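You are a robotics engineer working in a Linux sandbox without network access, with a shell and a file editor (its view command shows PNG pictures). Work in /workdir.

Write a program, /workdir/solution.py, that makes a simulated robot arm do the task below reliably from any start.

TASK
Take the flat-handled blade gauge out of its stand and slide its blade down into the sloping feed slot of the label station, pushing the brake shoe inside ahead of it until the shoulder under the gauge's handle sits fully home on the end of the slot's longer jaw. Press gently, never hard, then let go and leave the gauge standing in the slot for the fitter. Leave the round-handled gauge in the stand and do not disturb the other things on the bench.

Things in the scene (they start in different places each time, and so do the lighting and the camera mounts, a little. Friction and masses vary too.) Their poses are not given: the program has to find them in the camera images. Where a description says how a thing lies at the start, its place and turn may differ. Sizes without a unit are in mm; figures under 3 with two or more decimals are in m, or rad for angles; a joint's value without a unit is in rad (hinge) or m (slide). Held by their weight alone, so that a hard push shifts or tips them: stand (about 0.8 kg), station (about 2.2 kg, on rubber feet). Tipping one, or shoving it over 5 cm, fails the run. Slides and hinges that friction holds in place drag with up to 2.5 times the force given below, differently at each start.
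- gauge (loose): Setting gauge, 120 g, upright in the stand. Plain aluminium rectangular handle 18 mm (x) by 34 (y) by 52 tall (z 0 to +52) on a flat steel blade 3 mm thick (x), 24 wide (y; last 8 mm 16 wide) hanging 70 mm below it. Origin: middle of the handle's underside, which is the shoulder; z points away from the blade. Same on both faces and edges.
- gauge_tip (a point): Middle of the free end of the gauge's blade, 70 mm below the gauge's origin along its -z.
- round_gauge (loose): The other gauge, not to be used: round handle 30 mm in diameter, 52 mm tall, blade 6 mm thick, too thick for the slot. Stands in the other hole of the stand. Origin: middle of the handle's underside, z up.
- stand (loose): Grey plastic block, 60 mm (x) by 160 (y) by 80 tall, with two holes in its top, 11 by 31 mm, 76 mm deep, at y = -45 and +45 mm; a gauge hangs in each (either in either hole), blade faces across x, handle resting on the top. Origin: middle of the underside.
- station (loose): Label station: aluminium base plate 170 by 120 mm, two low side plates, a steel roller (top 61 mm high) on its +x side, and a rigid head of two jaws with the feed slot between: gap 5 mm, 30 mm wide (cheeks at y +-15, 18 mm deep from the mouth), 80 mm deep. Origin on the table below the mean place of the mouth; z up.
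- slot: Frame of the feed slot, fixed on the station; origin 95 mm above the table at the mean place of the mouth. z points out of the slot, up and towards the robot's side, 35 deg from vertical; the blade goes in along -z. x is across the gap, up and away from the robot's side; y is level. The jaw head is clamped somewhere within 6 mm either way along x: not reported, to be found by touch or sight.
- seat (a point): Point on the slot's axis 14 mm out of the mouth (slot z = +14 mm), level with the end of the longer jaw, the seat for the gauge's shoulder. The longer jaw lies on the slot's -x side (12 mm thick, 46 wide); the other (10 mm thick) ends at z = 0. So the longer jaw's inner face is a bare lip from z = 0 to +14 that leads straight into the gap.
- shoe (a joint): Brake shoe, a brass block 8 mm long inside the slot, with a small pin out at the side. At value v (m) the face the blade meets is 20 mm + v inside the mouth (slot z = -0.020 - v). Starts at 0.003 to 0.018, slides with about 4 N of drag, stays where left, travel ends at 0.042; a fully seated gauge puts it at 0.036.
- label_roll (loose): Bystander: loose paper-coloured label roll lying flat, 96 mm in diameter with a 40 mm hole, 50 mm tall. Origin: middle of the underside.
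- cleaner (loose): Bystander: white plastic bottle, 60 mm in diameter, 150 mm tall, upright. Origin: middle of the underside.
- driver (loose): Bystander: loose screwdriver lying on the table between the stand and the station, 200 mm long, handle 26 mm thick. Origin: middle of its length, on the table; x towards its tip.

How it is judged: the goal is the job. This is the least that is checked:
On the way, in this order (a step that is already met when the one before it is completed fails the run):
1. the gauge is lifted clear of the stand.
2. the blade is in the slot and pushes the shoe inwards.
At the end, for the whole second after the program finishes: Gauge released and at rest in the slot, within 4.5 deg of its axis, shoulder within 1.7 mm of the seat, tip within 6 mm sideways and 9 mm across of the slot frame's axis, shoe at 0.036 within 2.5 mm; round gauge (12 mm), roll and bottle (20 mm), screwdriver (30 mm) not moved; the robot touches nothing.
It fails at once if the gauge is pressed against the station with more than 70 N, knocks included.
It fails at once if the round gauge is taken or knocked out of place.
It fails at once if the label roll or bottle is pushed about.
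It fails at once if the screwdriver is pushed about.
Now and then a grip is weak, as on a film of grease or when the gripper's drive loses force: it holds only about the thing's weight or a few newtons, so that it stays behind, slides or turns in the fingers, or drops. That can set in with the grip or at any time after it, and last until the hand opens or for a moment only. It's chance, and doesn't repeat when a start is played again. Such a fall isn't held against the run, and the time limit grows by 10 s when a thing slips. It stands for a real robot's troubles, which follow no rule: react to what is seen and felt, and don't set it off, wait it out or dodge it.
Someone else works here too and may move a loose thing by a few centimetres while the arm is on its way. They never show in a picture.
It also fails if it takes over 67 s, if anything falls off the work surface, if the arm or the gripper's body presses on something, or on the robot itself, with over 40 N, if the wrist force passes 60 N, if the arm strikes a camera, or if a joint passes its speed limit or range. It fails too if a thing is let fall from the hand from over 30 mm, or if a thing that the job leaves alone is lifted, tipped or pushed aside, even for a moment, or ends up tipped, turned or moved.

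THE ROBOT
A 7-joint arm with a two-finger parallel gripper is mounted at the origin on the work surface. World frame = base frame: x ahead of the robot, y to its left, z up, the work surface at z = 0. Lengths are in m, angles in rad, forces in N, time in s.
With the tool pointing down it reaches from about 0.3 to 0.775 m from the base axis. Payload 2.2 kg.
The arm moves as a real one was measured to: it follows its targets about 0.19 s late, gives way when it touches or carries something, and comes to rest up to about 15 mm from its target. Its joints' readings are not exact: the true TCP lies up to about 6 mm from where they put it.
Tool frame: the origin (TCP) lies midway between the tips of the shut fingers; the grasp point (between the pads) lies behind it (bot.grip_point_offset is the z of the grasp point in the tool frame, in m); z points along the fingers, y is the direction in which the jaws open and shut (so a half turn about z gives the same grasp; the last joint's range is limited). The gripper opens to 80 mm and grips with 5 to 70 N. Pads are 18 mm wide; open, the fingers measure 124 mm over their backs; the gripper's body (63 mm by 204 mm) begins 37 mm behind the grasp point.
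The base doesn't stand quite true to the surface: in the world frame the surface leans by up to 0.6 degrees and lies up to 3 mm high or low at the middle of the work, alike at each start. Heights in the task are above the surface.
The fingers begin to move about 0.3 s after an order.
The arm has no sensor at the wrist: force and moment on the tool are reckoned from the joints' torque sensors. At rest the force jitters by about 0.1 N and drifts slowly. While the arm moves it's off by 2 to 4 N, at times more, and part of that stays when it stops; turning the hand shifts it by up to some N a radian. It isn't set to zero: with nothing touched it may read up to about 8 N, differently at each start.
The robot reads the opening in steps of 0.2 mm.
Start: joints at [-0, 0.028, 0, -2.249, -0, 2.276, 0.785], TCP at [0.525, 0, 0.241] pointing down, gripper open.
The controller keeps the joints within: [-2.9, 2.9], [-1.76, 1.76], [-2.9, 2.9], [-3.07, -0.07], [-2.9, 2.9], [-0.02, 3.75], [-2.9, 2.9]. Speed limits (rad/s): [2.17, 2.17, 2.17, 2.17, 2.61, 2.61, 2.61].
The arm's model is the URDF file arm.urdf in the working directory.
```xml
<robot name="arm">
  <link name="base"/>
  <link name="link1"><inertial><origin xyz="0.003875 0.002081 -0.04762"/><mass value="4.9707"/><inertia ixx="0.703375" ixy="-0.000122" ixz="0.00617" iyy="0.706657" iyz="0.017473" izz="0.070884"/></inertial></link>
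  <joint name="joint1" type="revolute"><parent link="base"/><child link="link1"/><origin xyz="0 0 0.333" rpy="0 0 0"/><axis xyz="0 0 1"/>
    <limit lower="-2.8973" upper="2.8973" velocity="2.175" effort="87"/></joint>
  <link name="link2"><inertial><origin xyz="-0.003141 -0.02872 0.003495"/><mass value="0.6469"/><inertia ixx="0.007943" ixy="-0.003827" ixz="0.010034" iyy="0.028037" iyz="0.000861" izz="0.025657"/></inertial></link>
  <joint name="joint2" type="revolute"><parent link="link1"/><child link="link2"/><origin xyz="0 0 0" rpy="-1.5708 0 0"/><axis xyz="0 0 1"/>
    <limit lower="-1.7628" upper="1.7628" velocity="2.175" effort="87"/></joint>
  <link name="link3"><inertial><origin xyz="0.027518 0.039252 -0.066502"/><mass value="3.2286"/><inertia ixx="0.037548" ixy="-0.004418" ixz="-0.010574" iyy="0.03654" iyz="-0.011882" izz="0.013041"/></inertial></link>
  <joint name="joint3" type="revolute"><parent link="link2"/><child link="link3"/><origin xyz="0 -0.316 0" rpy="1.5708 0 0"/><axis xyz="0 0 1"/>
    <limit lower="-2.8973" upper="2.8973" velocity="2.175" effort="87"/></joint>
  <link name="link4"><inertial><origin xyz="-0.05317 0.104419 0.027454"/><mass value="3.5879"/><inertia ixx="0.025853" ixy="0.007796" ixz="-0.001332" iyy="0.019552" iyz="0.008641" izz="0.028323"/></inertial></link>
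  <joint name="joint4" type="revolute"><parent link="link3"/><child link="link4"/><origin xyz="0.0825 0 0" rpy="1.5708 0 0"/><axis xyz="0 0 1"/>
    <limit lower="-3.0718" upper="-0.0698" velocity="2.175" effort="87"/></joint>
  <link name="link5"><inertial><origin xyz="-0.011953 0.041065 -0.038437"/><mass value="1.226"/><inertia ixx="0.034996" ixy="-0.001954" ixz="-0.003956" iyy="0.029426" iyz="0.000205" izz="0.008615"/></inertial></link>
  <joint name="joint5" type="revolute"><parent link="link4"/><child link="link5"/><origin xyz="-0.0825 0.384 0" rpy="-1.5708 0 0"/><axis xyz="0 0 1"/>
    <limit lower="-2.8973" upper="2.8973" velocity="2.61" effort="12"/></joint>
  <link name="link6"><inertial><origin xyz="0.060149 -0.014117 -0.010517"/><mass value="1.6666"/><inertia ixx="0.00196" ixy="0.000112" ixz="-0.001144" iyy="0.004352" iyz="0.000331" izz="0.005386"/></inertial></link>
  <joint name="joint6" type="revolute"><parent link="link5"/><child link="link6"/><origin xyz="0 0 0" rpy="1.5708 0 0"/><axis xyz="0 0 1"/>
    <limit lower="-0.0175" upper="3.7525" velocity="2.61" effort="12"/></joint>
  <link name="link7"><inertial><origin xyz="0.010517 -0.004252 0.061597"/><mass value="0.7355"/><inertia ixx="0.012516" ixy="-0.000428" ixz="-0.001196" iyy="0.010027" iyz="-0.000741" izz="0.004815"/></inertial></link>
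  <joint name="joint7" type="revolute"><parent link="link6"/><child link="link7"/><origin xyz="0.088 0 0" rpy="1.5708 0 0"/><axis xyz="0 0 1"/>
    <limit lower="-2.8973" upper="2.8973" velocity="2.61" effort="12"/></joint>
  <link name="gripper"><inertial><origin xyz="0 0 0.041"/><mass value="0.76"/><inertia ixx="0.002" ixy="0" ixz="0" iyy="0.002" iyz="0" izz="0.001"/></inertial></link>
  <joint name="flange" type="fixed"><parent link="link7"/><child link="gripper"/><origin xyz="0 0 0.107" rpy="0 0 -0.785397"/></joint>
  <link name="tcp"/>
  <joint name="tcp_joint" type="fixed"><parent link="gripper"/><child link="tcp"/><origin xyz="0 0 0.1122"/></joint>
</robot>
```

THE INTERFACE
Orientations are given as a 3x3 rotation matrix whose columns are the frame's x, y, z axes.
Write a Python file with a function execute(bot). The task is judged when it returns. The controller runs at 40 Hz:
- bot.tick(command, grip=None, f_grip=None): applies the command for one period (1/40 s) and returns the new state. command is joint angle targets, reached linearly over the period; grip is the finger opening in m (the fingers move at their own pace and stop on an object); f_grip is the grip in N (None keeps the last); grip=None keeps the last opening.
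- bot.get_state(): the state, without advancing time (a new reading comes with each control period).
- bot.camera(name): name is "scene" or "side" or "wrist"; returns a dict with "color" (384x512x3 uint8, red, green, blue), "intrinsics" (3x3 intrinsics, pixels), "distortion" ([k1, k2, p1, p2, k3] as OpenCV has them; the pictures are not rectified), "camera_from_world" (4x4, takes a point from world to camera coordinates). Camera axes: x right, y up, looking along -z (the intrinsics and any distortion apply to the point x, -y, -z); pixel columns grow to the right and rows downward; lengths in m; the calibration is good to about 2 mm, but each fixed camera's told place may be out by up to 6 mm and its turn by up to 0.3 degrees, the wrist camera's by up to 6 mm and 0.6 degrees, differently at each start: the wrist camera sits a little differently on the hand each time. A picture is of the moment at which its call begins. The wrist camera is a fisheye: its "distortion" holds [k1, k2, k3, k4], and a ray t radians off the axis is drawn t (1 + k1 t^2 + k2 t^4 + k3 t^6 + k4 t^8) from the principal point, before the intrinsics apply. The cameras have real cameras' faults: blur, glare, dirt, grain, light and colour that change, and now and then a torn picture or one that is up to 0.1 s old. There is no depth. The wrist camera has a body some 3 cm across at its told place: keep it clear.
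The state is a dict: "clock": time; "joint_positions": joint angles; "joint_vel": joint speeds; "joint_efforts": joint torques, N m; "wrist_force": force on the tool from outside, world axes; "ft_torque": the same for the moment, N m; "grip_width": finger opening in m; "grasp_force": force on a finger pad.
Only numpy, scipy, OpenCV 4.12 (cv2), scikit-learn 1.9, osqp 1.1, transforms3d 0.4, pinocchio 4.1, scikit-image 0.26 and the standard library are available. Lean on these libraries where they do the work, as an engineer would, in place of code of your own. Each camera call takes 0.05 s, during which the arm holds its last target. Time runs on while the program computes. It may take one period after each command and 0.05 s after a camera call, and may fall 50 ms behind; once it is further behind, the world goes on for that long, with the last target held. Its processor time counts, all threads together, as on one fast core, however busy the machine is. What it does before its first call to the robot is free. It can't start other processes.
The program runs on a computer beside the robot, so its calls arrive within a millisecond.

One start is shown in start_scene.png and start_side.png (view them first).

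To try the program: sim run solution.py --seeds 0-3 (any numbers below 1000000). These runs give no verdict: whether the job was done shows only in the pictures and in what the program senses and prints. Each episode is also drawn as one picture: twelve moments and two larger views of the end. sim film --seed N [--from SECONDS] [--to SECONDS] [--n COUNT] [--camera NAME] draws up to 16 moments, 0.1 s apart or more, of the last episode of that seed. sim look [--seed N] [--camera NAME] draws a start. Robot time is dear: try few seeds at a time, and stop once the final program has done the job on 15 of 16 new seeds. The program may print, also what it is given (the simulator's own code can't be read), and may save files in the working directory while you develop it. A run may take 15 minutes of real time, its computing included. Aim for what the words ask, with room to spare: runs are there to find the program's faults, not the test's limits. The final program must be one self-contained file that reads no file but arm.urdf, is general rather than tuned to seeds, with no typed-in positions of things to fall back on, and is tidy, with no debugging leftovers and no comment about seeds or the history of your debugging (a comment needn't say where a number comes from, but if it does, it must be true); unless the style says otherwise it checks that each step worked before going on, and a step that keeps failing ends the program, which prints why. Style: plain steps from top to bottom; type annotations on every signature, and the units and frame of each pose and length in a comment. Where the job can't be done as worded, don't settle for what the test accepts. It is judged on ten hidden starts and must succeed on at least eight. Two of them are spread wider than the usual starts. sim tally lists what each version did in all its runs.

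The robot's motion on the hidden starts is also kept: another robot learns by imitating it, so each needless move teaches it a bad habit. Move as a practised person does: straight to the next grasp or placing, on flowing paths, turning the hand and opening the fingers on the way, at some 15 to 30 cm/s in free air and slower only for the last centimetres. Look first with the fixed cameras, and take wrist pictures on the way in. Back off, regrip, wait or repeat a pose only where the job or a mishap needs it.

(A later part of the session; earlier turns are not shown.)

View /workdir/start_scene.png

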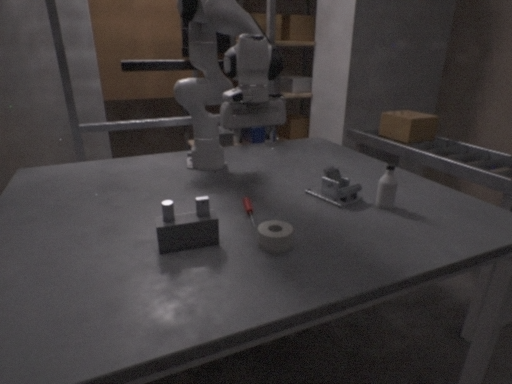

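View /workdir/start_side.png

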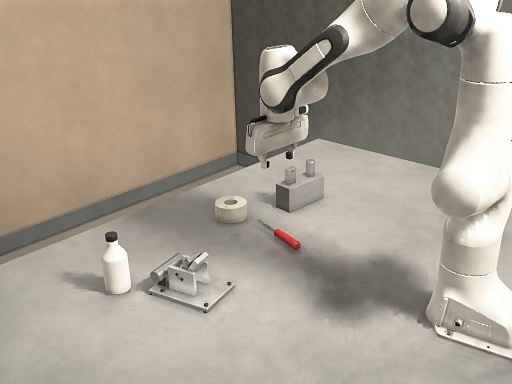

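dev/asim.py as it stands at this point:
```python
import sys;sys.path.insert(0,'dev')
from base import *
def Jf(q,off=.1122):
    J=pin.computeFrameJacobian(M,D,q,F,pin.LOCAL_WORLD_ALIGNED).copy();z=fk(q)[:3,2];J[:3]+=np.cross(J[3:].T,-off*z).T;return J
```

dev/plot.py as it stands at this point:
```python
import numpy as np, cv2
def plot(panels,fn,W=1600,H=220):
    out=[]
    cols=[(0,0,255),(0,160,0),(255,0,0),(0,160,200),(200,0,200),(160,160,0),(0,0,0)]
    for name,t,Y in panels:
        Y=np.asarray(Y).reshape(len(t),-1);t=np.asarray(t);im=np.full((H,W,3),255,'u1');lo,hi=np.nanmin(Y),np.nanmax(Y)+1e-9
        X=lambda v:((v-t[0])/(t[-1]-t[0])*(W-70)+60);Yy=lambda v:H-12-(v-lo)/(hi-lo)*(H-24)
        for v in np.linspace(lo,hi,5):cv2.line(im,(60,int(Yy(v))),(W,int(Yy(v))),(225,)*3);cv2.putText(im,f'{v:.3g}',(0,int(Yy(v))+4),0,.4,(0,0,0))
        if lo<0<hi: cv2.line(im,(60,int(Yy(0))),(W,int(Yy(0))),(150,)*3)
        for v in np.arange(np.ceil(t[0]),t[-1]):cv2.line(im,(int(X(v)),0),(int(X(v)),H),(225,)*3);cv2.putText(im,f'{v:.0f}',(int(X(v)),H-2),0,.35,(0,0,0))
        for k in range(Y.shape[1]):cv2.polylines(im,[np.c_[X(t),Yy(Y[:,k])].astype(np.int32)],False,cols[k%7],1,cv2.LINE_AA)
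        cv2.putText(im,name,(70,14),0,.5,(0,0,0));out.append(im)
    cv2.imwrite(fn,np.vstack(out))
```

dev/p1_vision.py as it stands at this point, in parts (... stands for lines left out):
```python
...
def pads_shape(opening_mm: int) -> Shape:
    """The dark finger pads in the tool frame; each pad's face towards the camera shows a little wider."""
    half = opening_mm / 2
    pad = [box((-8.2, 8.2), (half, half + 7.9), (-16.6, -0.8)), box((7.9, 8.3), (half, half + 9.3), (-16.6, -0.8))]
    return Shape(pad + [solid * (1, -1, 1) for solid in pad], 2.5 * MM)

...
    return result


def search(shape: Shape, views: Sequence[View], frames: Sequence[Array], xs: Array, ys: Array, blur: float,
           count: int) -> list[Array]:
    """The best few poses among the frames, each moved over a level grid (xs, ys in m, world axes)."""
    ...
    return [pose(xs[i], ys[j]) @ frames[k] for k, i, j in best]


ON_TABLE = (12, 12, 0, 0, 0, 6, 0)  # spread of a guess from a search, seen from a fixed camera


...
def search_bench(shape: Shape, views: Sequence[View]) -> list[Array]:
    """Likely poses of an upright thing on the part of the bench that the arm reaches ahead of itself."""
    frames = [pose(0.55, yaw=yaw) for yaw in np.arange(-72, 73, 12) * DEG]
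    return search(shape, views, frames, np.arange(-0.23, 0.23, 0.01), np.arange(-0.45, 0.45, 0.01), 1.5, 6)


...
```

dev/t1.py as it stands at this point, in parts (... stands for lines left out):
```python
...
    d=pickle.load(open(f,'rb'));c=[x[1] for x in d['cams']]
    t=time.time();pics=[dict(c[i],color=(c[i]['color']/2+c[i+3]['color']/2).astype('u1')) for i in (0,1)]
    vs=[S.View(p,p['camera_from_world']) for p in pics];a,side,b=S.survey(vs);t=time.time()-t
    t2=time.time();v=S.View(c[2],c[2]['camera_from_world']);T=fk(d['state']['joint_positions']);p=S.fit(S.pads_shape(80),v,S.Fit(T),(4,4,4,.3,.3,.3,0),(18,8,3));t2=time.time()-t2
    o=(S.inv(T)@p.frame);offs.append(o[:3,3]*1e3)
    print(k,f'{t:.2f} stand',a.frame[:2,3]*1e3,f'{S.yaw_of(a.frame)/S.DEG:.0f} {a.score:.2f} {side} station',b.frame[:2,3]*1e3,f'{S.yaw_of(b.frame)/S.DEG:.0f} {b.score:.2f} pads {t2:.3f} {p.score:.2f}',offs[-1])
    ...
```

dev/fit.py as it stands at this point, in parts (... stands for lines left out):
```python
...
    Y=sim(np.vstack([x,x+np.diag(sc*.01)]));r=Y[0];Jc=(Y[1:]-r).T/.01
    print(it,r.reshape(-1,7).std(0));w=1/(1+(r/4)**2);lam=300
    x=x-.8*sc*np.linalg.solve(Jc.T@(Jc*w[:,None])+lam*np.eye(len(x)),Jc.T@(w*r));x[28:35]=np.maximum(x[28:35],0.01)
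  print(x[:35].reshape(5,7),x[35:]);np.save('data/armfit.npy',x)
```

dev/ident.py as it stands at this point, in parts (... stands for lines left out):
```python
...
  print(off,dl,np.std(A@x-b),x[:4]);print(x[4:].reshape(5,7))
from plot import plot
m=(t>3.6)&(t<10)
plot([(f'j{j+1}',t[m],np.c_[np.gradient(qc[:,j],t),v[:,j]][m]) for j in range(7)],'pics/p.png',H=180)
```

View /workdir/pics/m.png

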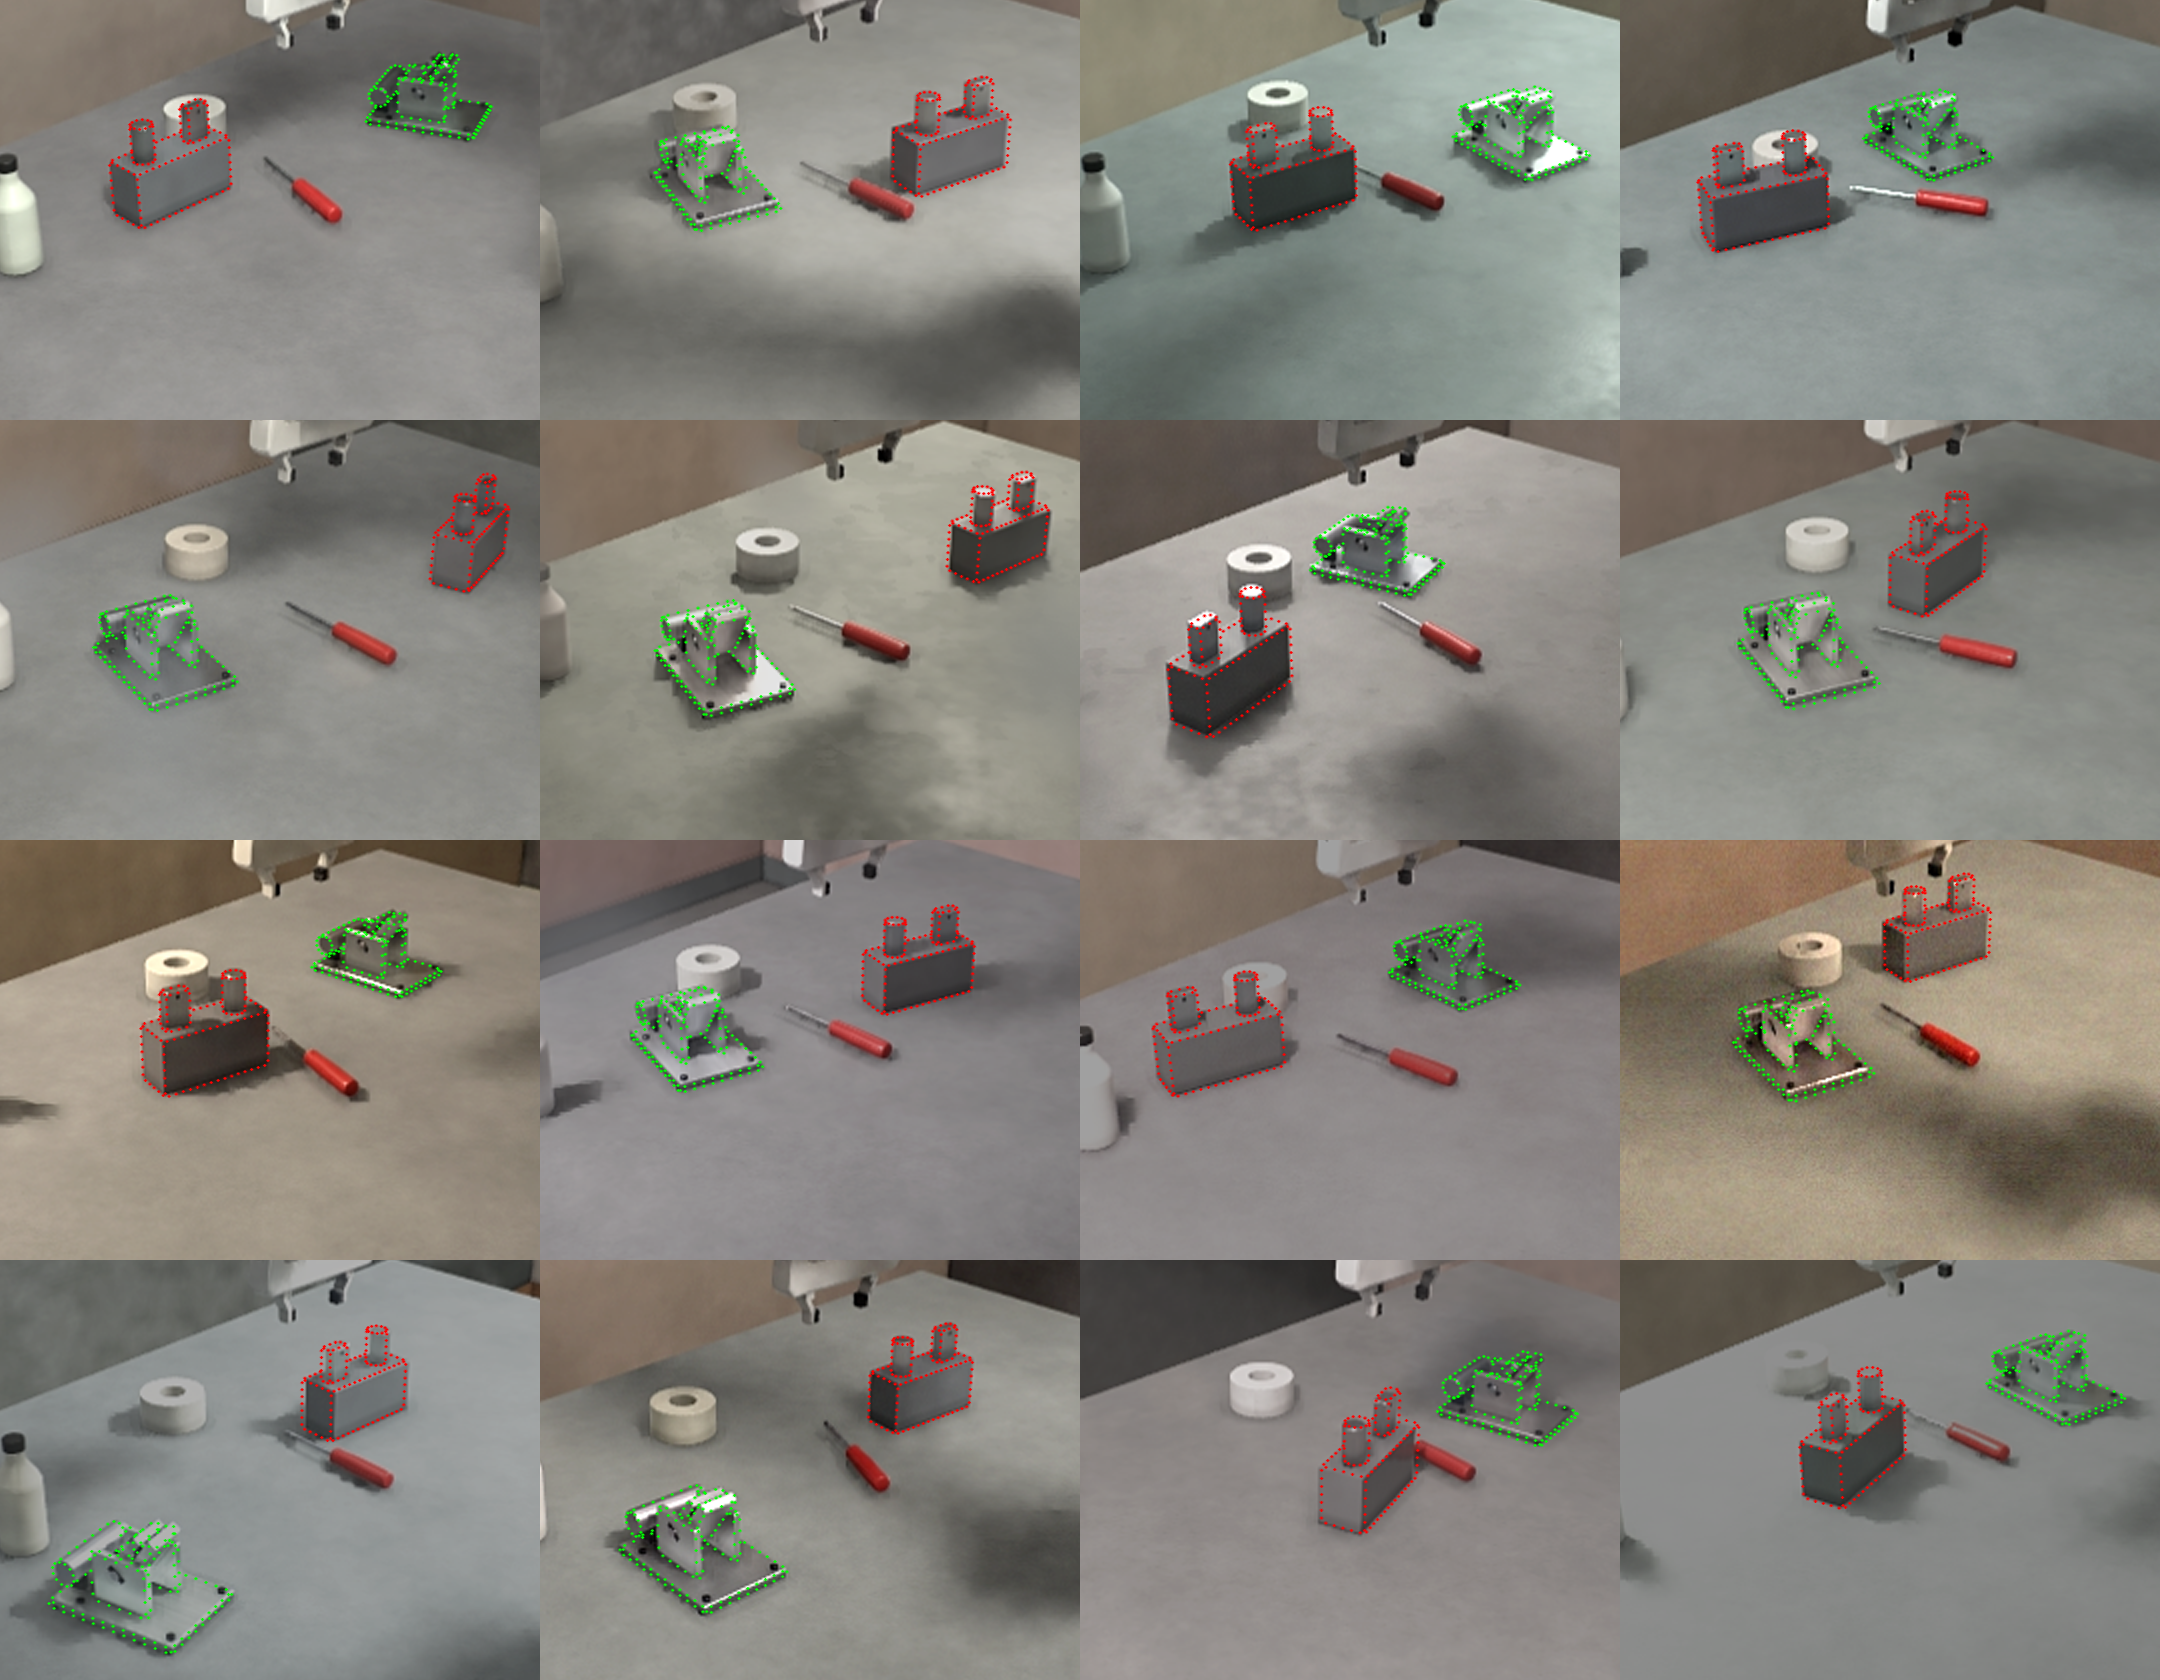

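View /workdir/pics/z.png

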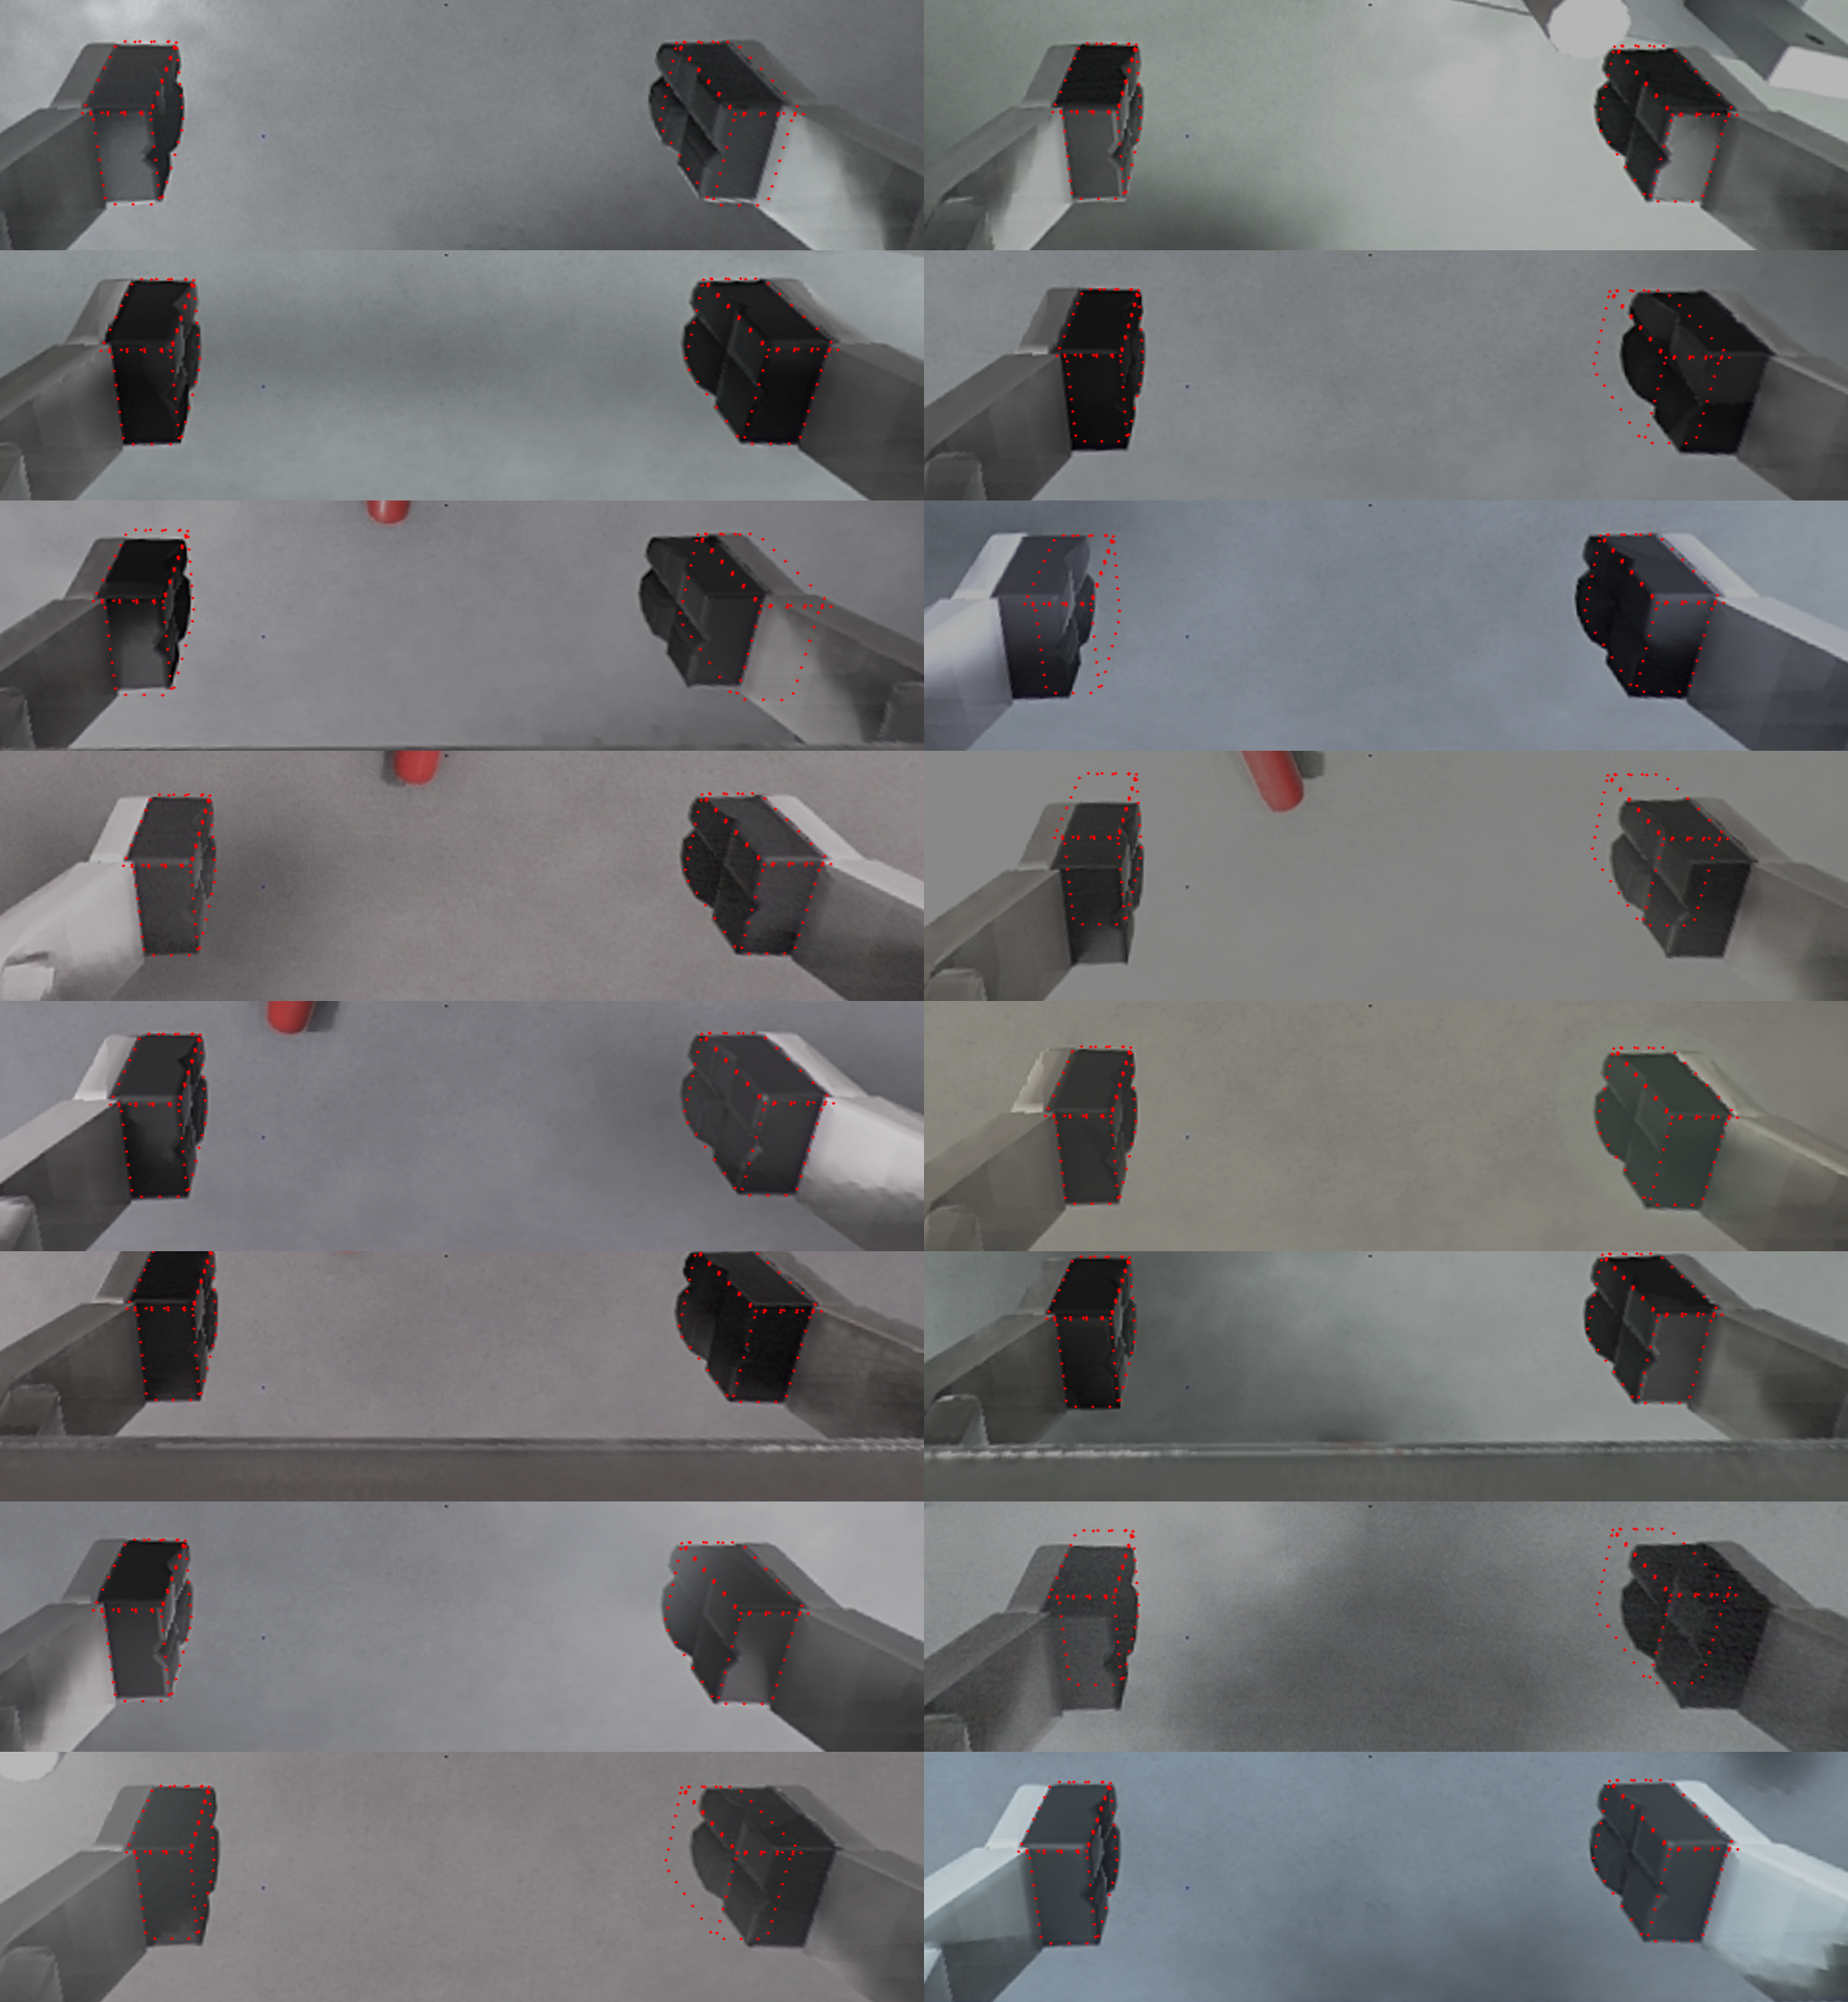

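```bash
cd /workdir; python3 - <<'E'
s=open('dev/p1_vision.py').read()
a=s.index('def search(');b=s.index('ON_TABLE =')
s=s[:a]+'''def grid(reach: tuple[float, float, float], step: float) -> Array:
    """A grid of moves (m) from -reach to reach along x, y and z."""
    return np.stack(np.meshgrid(*(np.arange(-r, r + step / 2, step) for r in reach), indexing="ij"), axis=-1)


def search(shape: Shape, views: Sequence[View], frames: Sequence[Array], moves: Array, blur: float,
           count: int) -> list[Array]:
    """The best few poses among the frames, each shifted by a grid of moves (m, world axes); blur in px."""
    total = np.zeros((len(frames), *moves.shape[:-1]))
    for view in views:
        maps = view.direction_maps(blur)
        _, height, width = maps.shape
        drawn_moves = (view.projection[:, :3] @ moves.reshape(-1, 3).T).astype(np.float32)
        for layer, frame in zip(total, frames):
            index, points, normals = view.edges(shape, frame)
            direction = np.round(np.arctan2(normals[:, 1], normals[:, 0]) * 8 / np.pi).astype(np.int32) % 8
            drawn = (points @ view.projection[:, :3].T + view.projection[:, 3]).T.astype(np.float32)
            u, v, depth = drawn[:, :, None] + drawn_moves[:, None]
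            cell = ((v / depth + 0.5).clip(0, height - 1).astype(np.int32) + height * direction[:, None]) * width
            cell += (u / depth + 0.5).clip(0, width - 1).astype(np.int32)
            weights = shape.weights[index].astype(np.float32)
            scores = (weights @ maps.take(cell) / np.sqrt(weights.sum() + 10)).reshape(layer.shape)
            layer += maximum_filter(scores, 3) + scores if len(views) > 1 else scores  # views disagree a little
    peaks = np.argwhere(total == maximum_filter(total, 3))
    best = peaks[np.argsort(-total[tuple(peaks.T)])[:count]]
    return [pose(*moves[i, j, k]) @ frames[n] for n, i, j, k in best]


'''+s[b:]
s=s.replace("np.arange(-0.23, 0.23, 0.01), np.arange(-0.45, 0.45, 0.01), 1.5, 6)","grid((0.24, 0.48, 0), 0.01), 1.5, 6)")
s=s.replace("pad = [box((-8.2, 8.2), (half, half + 7.9), (-16.6, -0.8)), box((7.9, 8.3), (half, half + 9.3), (-16.6, -0.8))]","pad = [box((-8.2, 8.2), (half, half + 7.9), (-16.4, -1.2)), box((8.1, 8.2), (half + 8, half + 9.3), (-16.2, -1.4))]")
s+='''

def find_pads(view: View, tool: Array, opening: float) -> Fit:
    """The tool's pose as the wrist camera sees it; its offset from the told one is the mount's error."""
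    pads = pads_shape(round(opening / MM))
    frames = search(pads, [view], [tool], grid((8 * MM,) * 3, MM), 2.0, 3)
    fits = [fit(pads, view, Fit(frame), (2, 2, 2, 0.1, 0.1, 0.1, 0), (4, 3)) for frame in frames]
    return max(fits, key=lambda f: f.score)
'''
open('dev/p1_vision.py','w').write(s)
t=open('dev/t1.py').read().replace("S.fit(S.pads_shape(80),v,S.Fit(T),(4,4,4,.3,.3,.3,0),(18,8,3))","S.find_pads(v,T,.08)");open('dev/t1.py','w').write(t)
E
python3 dev/t1.py | sed 's/.*pads//'
cat > dev/p2_arm.py <<'E'


# ---------------------------------------------------------------- moving the arm

DT = 1 / 40
# The arm's own controller and joint friction, identified from logged free motion.
JOINT_STIFFNESS = np.diag([40, 28, 47, 19, 23, 26, 9.0])          # N m / rad
JOINT_DAMPING = np.diag([5.7, 6.1, 6.1, 5.0, 2.5, 2.4, 1.2])      # N m s / rad
FLANGE_STIFFNESS = np.diag([410] * 3 + [10.3] * 3)                # N / m and N m / rad
FLANGE_DAMPING = np.diag([39] * 3 + [1.4] * 3)                    # N s / m and N m s / rad
JOINT_FRICTION = np.array([0.84, 0.94, 0.79, 0.64, 0.53, 0.75, 0.24])  # N m
DEAD_PERIODS = 3                                                  # from a command to its effect
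LOWER = np.array([-2.9, -1.76, -2.9, -3.07, -2.9, -0.02, -2.9]) + 0.06  # rad
UPPER = np.array([2.9, 1.76, 2.9, -0.07, 2.9, 3.75, 2.9]) - 0.06        # rad
MAX_JOINT_SPEED = 1.6                                             # rad / s
TURN_SPEED = 0.9                                                  # rad / s, of the hand
SMOOTHING = np.hanning(22)[1:-1] / np.hanning(22).sum()           # over the path's last periods
DOWN = np.diag([1.0, -1.0, -1.0, 1.0])                            # the tool pointing down, camera ahead


def coordinates(tool: Array) -> Array:
    """A tool pose as x, y, z (m, world) and yaw, pitch, roll (rad) from pointing down."""
    return np.r_[tool[:3, 3], pin.rpy.matrixToRpy((tool @ DOWN)[:3, :3])[::-1]]


class Arm:
    """Leads the tool along straight legs with rounded corners, making up for the arm's lag and friction."""

    def __init__(self, bot: Any) -> None:
        self.bot = bot
        self.model = pin.buildModelFromUrdf("arm.urdf")
        self.data = self.model.createData()
        self.tcp, self.flange = self.model.getFrameId("tcp"), self.model.getFrameId("gripper")
        self.state = bot.get_state()
        self.time = self.state["clock"]
        self.planned = deque([np.array(self.state["joint_positions"])] * (DEAD_PERIODS + 1), DEAD_PERIODS + 1)
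        self.lead = coordinates(self.tool)   # the point on the unsmoothed path
        self.trail = deque([self.lead] * len(SMOOTHING), len(SMOOTHING))
        self.integral = np.zeros(7)          # N m
        self.push: Array | None = None       # N, world; while it is set the arm presses instead of tracking
        self.opening, self.grip_force = 0.08, 60.0
        self.forces = deque([np.array(self.state["wrist_force"])], 3)

    def tool_at(self, joints: Array) -> Array:
        """The tool's pose for some joint angles."""
        pin.framesForwardKinematics(self.model, self.data, joints)
        return self.data.oMf[self.tcp].homogeneous

    def jacobian(self, joints: Array, frame_id: int) -> Array:
        """A frame's Jacobian in world axes."""
        return pin.computeFrameJacobian(self.model, self.data, joints, frame_id, pin.LOCAL_WORLD_ALIGNED)

    @property
    def tool(self) -> Array:
        """The tool's pose by the latest joint readings."""
        return self.tool_at(np.array(self.state["joint_positions"]))

    @property
    def force(self) -> Array:
        """The wrist force (N, world axes, not zeroed), lightly smoothed."""
        return np.mean(self.forces, axis=0)

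    def joints_towards(self, tool: Array, joints: Array) -> Array:
        """One period's step of the joints to a tool pose; a joint near its limit leaves the work to the others."""
        start = joints
        for _ in range(2):
            now, jacobian = self.tool_at(joints), self.jacobian(joints, self.tcp)
            error = np.r_[tool[:3, 3] - now[:3, 3], pin.log3(tool[:3, :3] @ now[:3, :3].T)]
            free = jacobian.T @ np.linalg.solve(jacobian @ jacobian.T + 1e-4 * np.eye(6), error)
            room = np.where(free > 0, UPPER - joints, joints - LOWER)
            weighted = jacobian.T * np.clip(room / 0.3, 0.001, 1)[:, None]
            joints = joints + weighted @ np.linalg.solve(jacobian @ weighted + 1e-4 * np.eye(6), error)
        joints = start + (joints - start) / max(1.0, np.abs(joints - start).max() / (MAX_JOINT_SPEED * DT))
        return joints.clip(LOWER, UPPER)

    def step(self, ahead: int = 0) -> None:
        """Advance one period; ahead (periods) leads the target, for one that a camera call will hold."""
        self.trail.append(self.lead)
        joints = self.joints_towards(pose(*SMOOTHING @ np.array(self.trail)) @ DOWN, self.planned[-1])
        speed = (joints - self.planned[-1]) / DT
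        acceleration = (speed - (self.planned[-1] - self.planned[-2]) / DT) / DT
        error = self.planned[0] - self.state["joint_positions"]
        self.planned.append(joints)
        self.time = max(self.time + DT, self.state["clock"] - 2 * DT)
        if self.time < self.state["clock"] + DT / 2:
            return  # this period went by during a camera call
        flange = self.jacobian(joints, self.flange)
        stiffness = JOINT_STIFFNESS + flange.T @ FLANGE_STIFFNESS @ flange
        damping = JOINT_DAMPING + flange.T @ FLANGE_DAMPING @ flange
        torque = (pin.crba(self.model, self.data, joints) @ acceleration.clip(-6, 6) + damping @ speed
                  + JOINT_FRICTION * np.tanh(speed / GV))
        if self.push is None:
            self.integral = (self.integral + GI * DT * damping @ error.clip(-0.01, 0.01)).clip(-LIMIT, LIMIT)
            torque += GP * damping @ error.clip(-0.03, 0.03)
        else:
            torque += self.jacobian(joints, self.tcp)[:3].T @ self.push
        target = joints + ahead * DT * speed + np.linalg.solve(stiffness, torque + self.integral)
        self.state = self.bot.tick(target.clip(LOWER - 0.05, UPPER + 0.05), self.opening, self.grip_force)
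        self.forces.append(np.array(self.state["wrist_force"]))

    def advance(self, goal: Array, speed: float) -> bool:
        """One period towards a tool pose at speed (m/s); tells whether the path has got there."""
        gap = coordinates(goal) - self.lead
        periods = max(np.linalg.norm(gap[:3]) / speed, np.linalg.norm(gap[3:]) / TURN_SPEED) / DT
        self.lead = self.lead + gap / max(periods, 1.0)
        self.step()
        return periods <= 1

    def wait(self, seconds: float) -> None:
        """Let the path run out and time pass."""
        for _ in range(round(seconds / DT)):
            self.step()

    def halt(self) -> None:
        """Drop the rest of the path and stay where the tool is."""
        self.planned.extend([np.array(self.state["joint_positions"])] * len(self.planned))
        self.lead = coordinates(self.tool)
        self.trail.extend([self.lead] * len(self.trail))

    def picture(self, name: str) -> dict[str, Any]:
        """A camera's picture."""
        picture = self.bot.camera(name)
        self.state = self.bot.get_state()
        return picture
GV,GI,GP=0.01,30,3
LIMIT=np.array([6,9,6,7,2,3,1.])
E
cat > dev/t2.py <<'E'
import sys;sys.path.insert(0,'dev')
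from asim import *;from plot import plot
import types
S=types.ModuleType('S');sys.modules['S']=S;exec(open('dev/p1_vision.py').read()+open('dev/p2_arm.py').read(),S.__dict__)
np.set_printoptions(precision=2,suppress=True,linewidth=160)
X0=np.load('data/armfit.npy')
class Fake:
    def __init__(s,seed):
        r=np.random.default_rng(seed);s.X=X0.copy();s.X[14:21]*=r.uniform(.7,1.35,7);s.X[21:28]*=r.uniform(-.5,1.5,7);s.X[39]+=r.uniform(-.5,.5);s.q=Q0.copy();s.v=np.zeros(7);s.fr=np.zeros(7);s.c=[Q0]*8;s.t=0;s.log=[]
    def get_state(s):return dict(clock=s.t,joint_positions=s.q.copy(),wrist_force=np.zeros(3))
    def camera(s,n):s.tick(s.c[-1]);s.tick(s.c[-1])
    def tick(s,c,g=None,f=None):
        s.c.append(c);X=s.X;J=Jf(s.q);h=.005
        K=J.T@np.diag([X[35]]*3+[X[36]]*3)@J+np.diag(X[:7]);Dm=J.T@np.diag([X[37]]*3+[X[38]]*3)@J+np.diag(X[7:14]);Mm=pin.crba(M,D,s.q)+np.diag(X[28:35]);W=np.linalg.inv(Mm+h*Dm)
        for k in range(5):
            u=len(s.c)-2+(k+1)/5-X[39];i=int(u);qd=s.c[i]*(1-u+i)+s.c[i+1]*(u-i)
            v=W@(Mm@s.v+h*(K@(qd-s.q)+X[21:28]-9.81*X[41]*J[2])+s.fr)
            for it in range(3):
                for j in range(7):
                    n=min(max(s.fr[j]-v[j]/W[j,j],-h*X[14+j]),h*X[14+j]);v+=W[:,j]*(n-s.fr[j]);s.fr[j]=n
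            s.v=v;s.q=s.q+h*v
        s.t+=.025;s.log.append((s.t,c,s.q.copy()));return s.get_state()
def run(seed):
    r=np.random.default_rng(seed);b=Fake(seed);a=S.Arm(b);sg=r.choice([-1,1]);ref={};marks=[]
    st=a.step
    def step(ahead=0):st(ahead);ref[round(a.time*40)]=a.planned[-1]
    a.step=step
    def mv(T,v,look=True):
        n=0
        while not a.advance(T,v):
            n+=1
            if look and n%12==0:a.step(1);a.picture('w')
        marks.append(len(b.log))
    G=S.pose(r.uniform(.45,.66),sg*r.uniform(.05,.3),.096,r.uniform(-.4,.4))@S.DOWN
    L=S.pose(r.uniform(.44,.66),-sg*r.uniform(.13,.35),0,r.uniform(-.4,.4))@S.SLOT
    mv(S.pose(z=.07)@G,.25);mv(G,.08);a.wait(.9);mv(S.pose(z=.14)@G,.2,False)
    tip=lambda x,z:L@S.pose(x,0,z+.086)@S.DOWN
    mv(tip(.0025,.055),.27);mv(tip(.0025,.02),.05);mv(tip(.0025,.011),.025,False);mv(tip(-.002,.004),.02,False);mv(tip(0,-.056),.035,False);a.wait(1)
    P=lambda q:(fk(q)@[0,0,.086,1])[:3]
    t=np.array([l[0] for l in b.log]);p=np.array([P(l[2]) for l in b.log]);e=np.array([P(l[2])-P(ref.get(round(l[0]*40)-3,Q0)) for l in b.log])@L[:3,:3]*1e3
    return t,p,e,marks,np.array([l[1] for l in b.log]),np.array([l[2] for l in b.log])
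if __name__=='__main__':
  for S.GV,S.GI,S.GP in [(.01,0,0),(.01,15,2),(.01,30,3),(.01,30,6),(.01,50,6),(.004,30,4),(.02,30,4),(.01,70,8)]:
    o=[]
    for sd in range(8):
        t,p,e,m,c,q=run(sd);o.append([np.abs(e).max(),np.abs(e[m[1]:m[1]+25]).max(),np.abs(e[m[4]+12:m[5]+12,:2]).max(),np.abs(e[m[5]+12:m[6]+20,:2]).max(),np.abs(e[m[6]+20:,:2]).max(),np.ptp(e[-12:],axis=0).max()])
    print(S.GV,S.GI,S.GP,np.mean(o,0),np.max(o,0))
  S.GV,S.GI,S.GP=.01,30,4
  t,p,e,m,c,q=run(1);plot([('e',t,e),('speed',t,np.linalg.norm(np.gradient(p,t,axis=0),axis=1)),('cmd',t,c-c[0]),('v',t,np.gradient(q,t,axis=0))],'pics/p.png')
E
python3 dev/t2.py
```

View /workdir/pics/p.png

```text
 0.050 0.33 [ 2.  -6.9 -6.1]
 0.040 0.36 [-4.1  2.1  0. ]
 0.042 0.31 [ 1.8  0.4 -4.9]
 0.044 0.36 [ 0.3  3.6 -4.2]
 0.036 0.34 [ 0.7 -6.6 -2.5]
 0.037 0.36 [ 5.4 -8.3 -8.9]
 0.040 0.37 [-3.   2.1 -2.4]
 0.040 0.37 [-2.7  2.9 -2.7]
 0.043 0.29 [ 0.2  1.  -3.7]
 0.039 0.36 [-3.9  1.4 -1. ]
 0.039 0.38 [3.7 2.2 1.5]
 0.043 0.39 [1.8 1.2 1.8]
 0.038 0.35 [-1.3 -1.6 -3. ]
 0.043 0.33 [ 0.7  1.5 -6.5]
 0.036 0.35 [-0.5  2.9 -3. ]
 0.042 0.37 [ 1.  -2.2 -4. ]
[ 0.1 -0.3 -3.1] [2.6 3.7 2.7]
0.01 0 0 [7.78 4.47 3.7  3.81 3.57 0.  ] [13.    6.44  5.06  5.6   4.91  0.  ]
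0.01 15 2 [6.61 1.15 1.88 1.29 0.93 0.04] [14.51  1.57  7.04  1.98  1.3   0.28]
0.01 30 3 [6.38 1.36 2.01 1.44 1.04 0.11] [14.2   2.12  6.66  2.26  2.06  0.62]
0.01 30 6 [6.29 1.31 2.41 1.7  1.16 0.01] [14.12  2.37  6.44  3.71  2.03  0.04]
0.01 50 6 [6.91 2.35 3.9  3.2  2.21 1.73] [15.09  5.15  6.15  5.79  3.02  3.64]
0.004 30 4 [6.41 1.51 1.95 1.36 0.99 0.07] [14.29  2.75  6.59  2.63  1.83  0.56]
0.02 30 4 [6.45 1.16 1.92 1.56 1.14 0.19] [14.39  1.7   6.57  2.52  1.86  0.78]
0.01 70 8 [10.3   5.2   6.14  5.67  5.2   4.21] [12.27  7.82  9.29  7.19  7.32  6.77]
```

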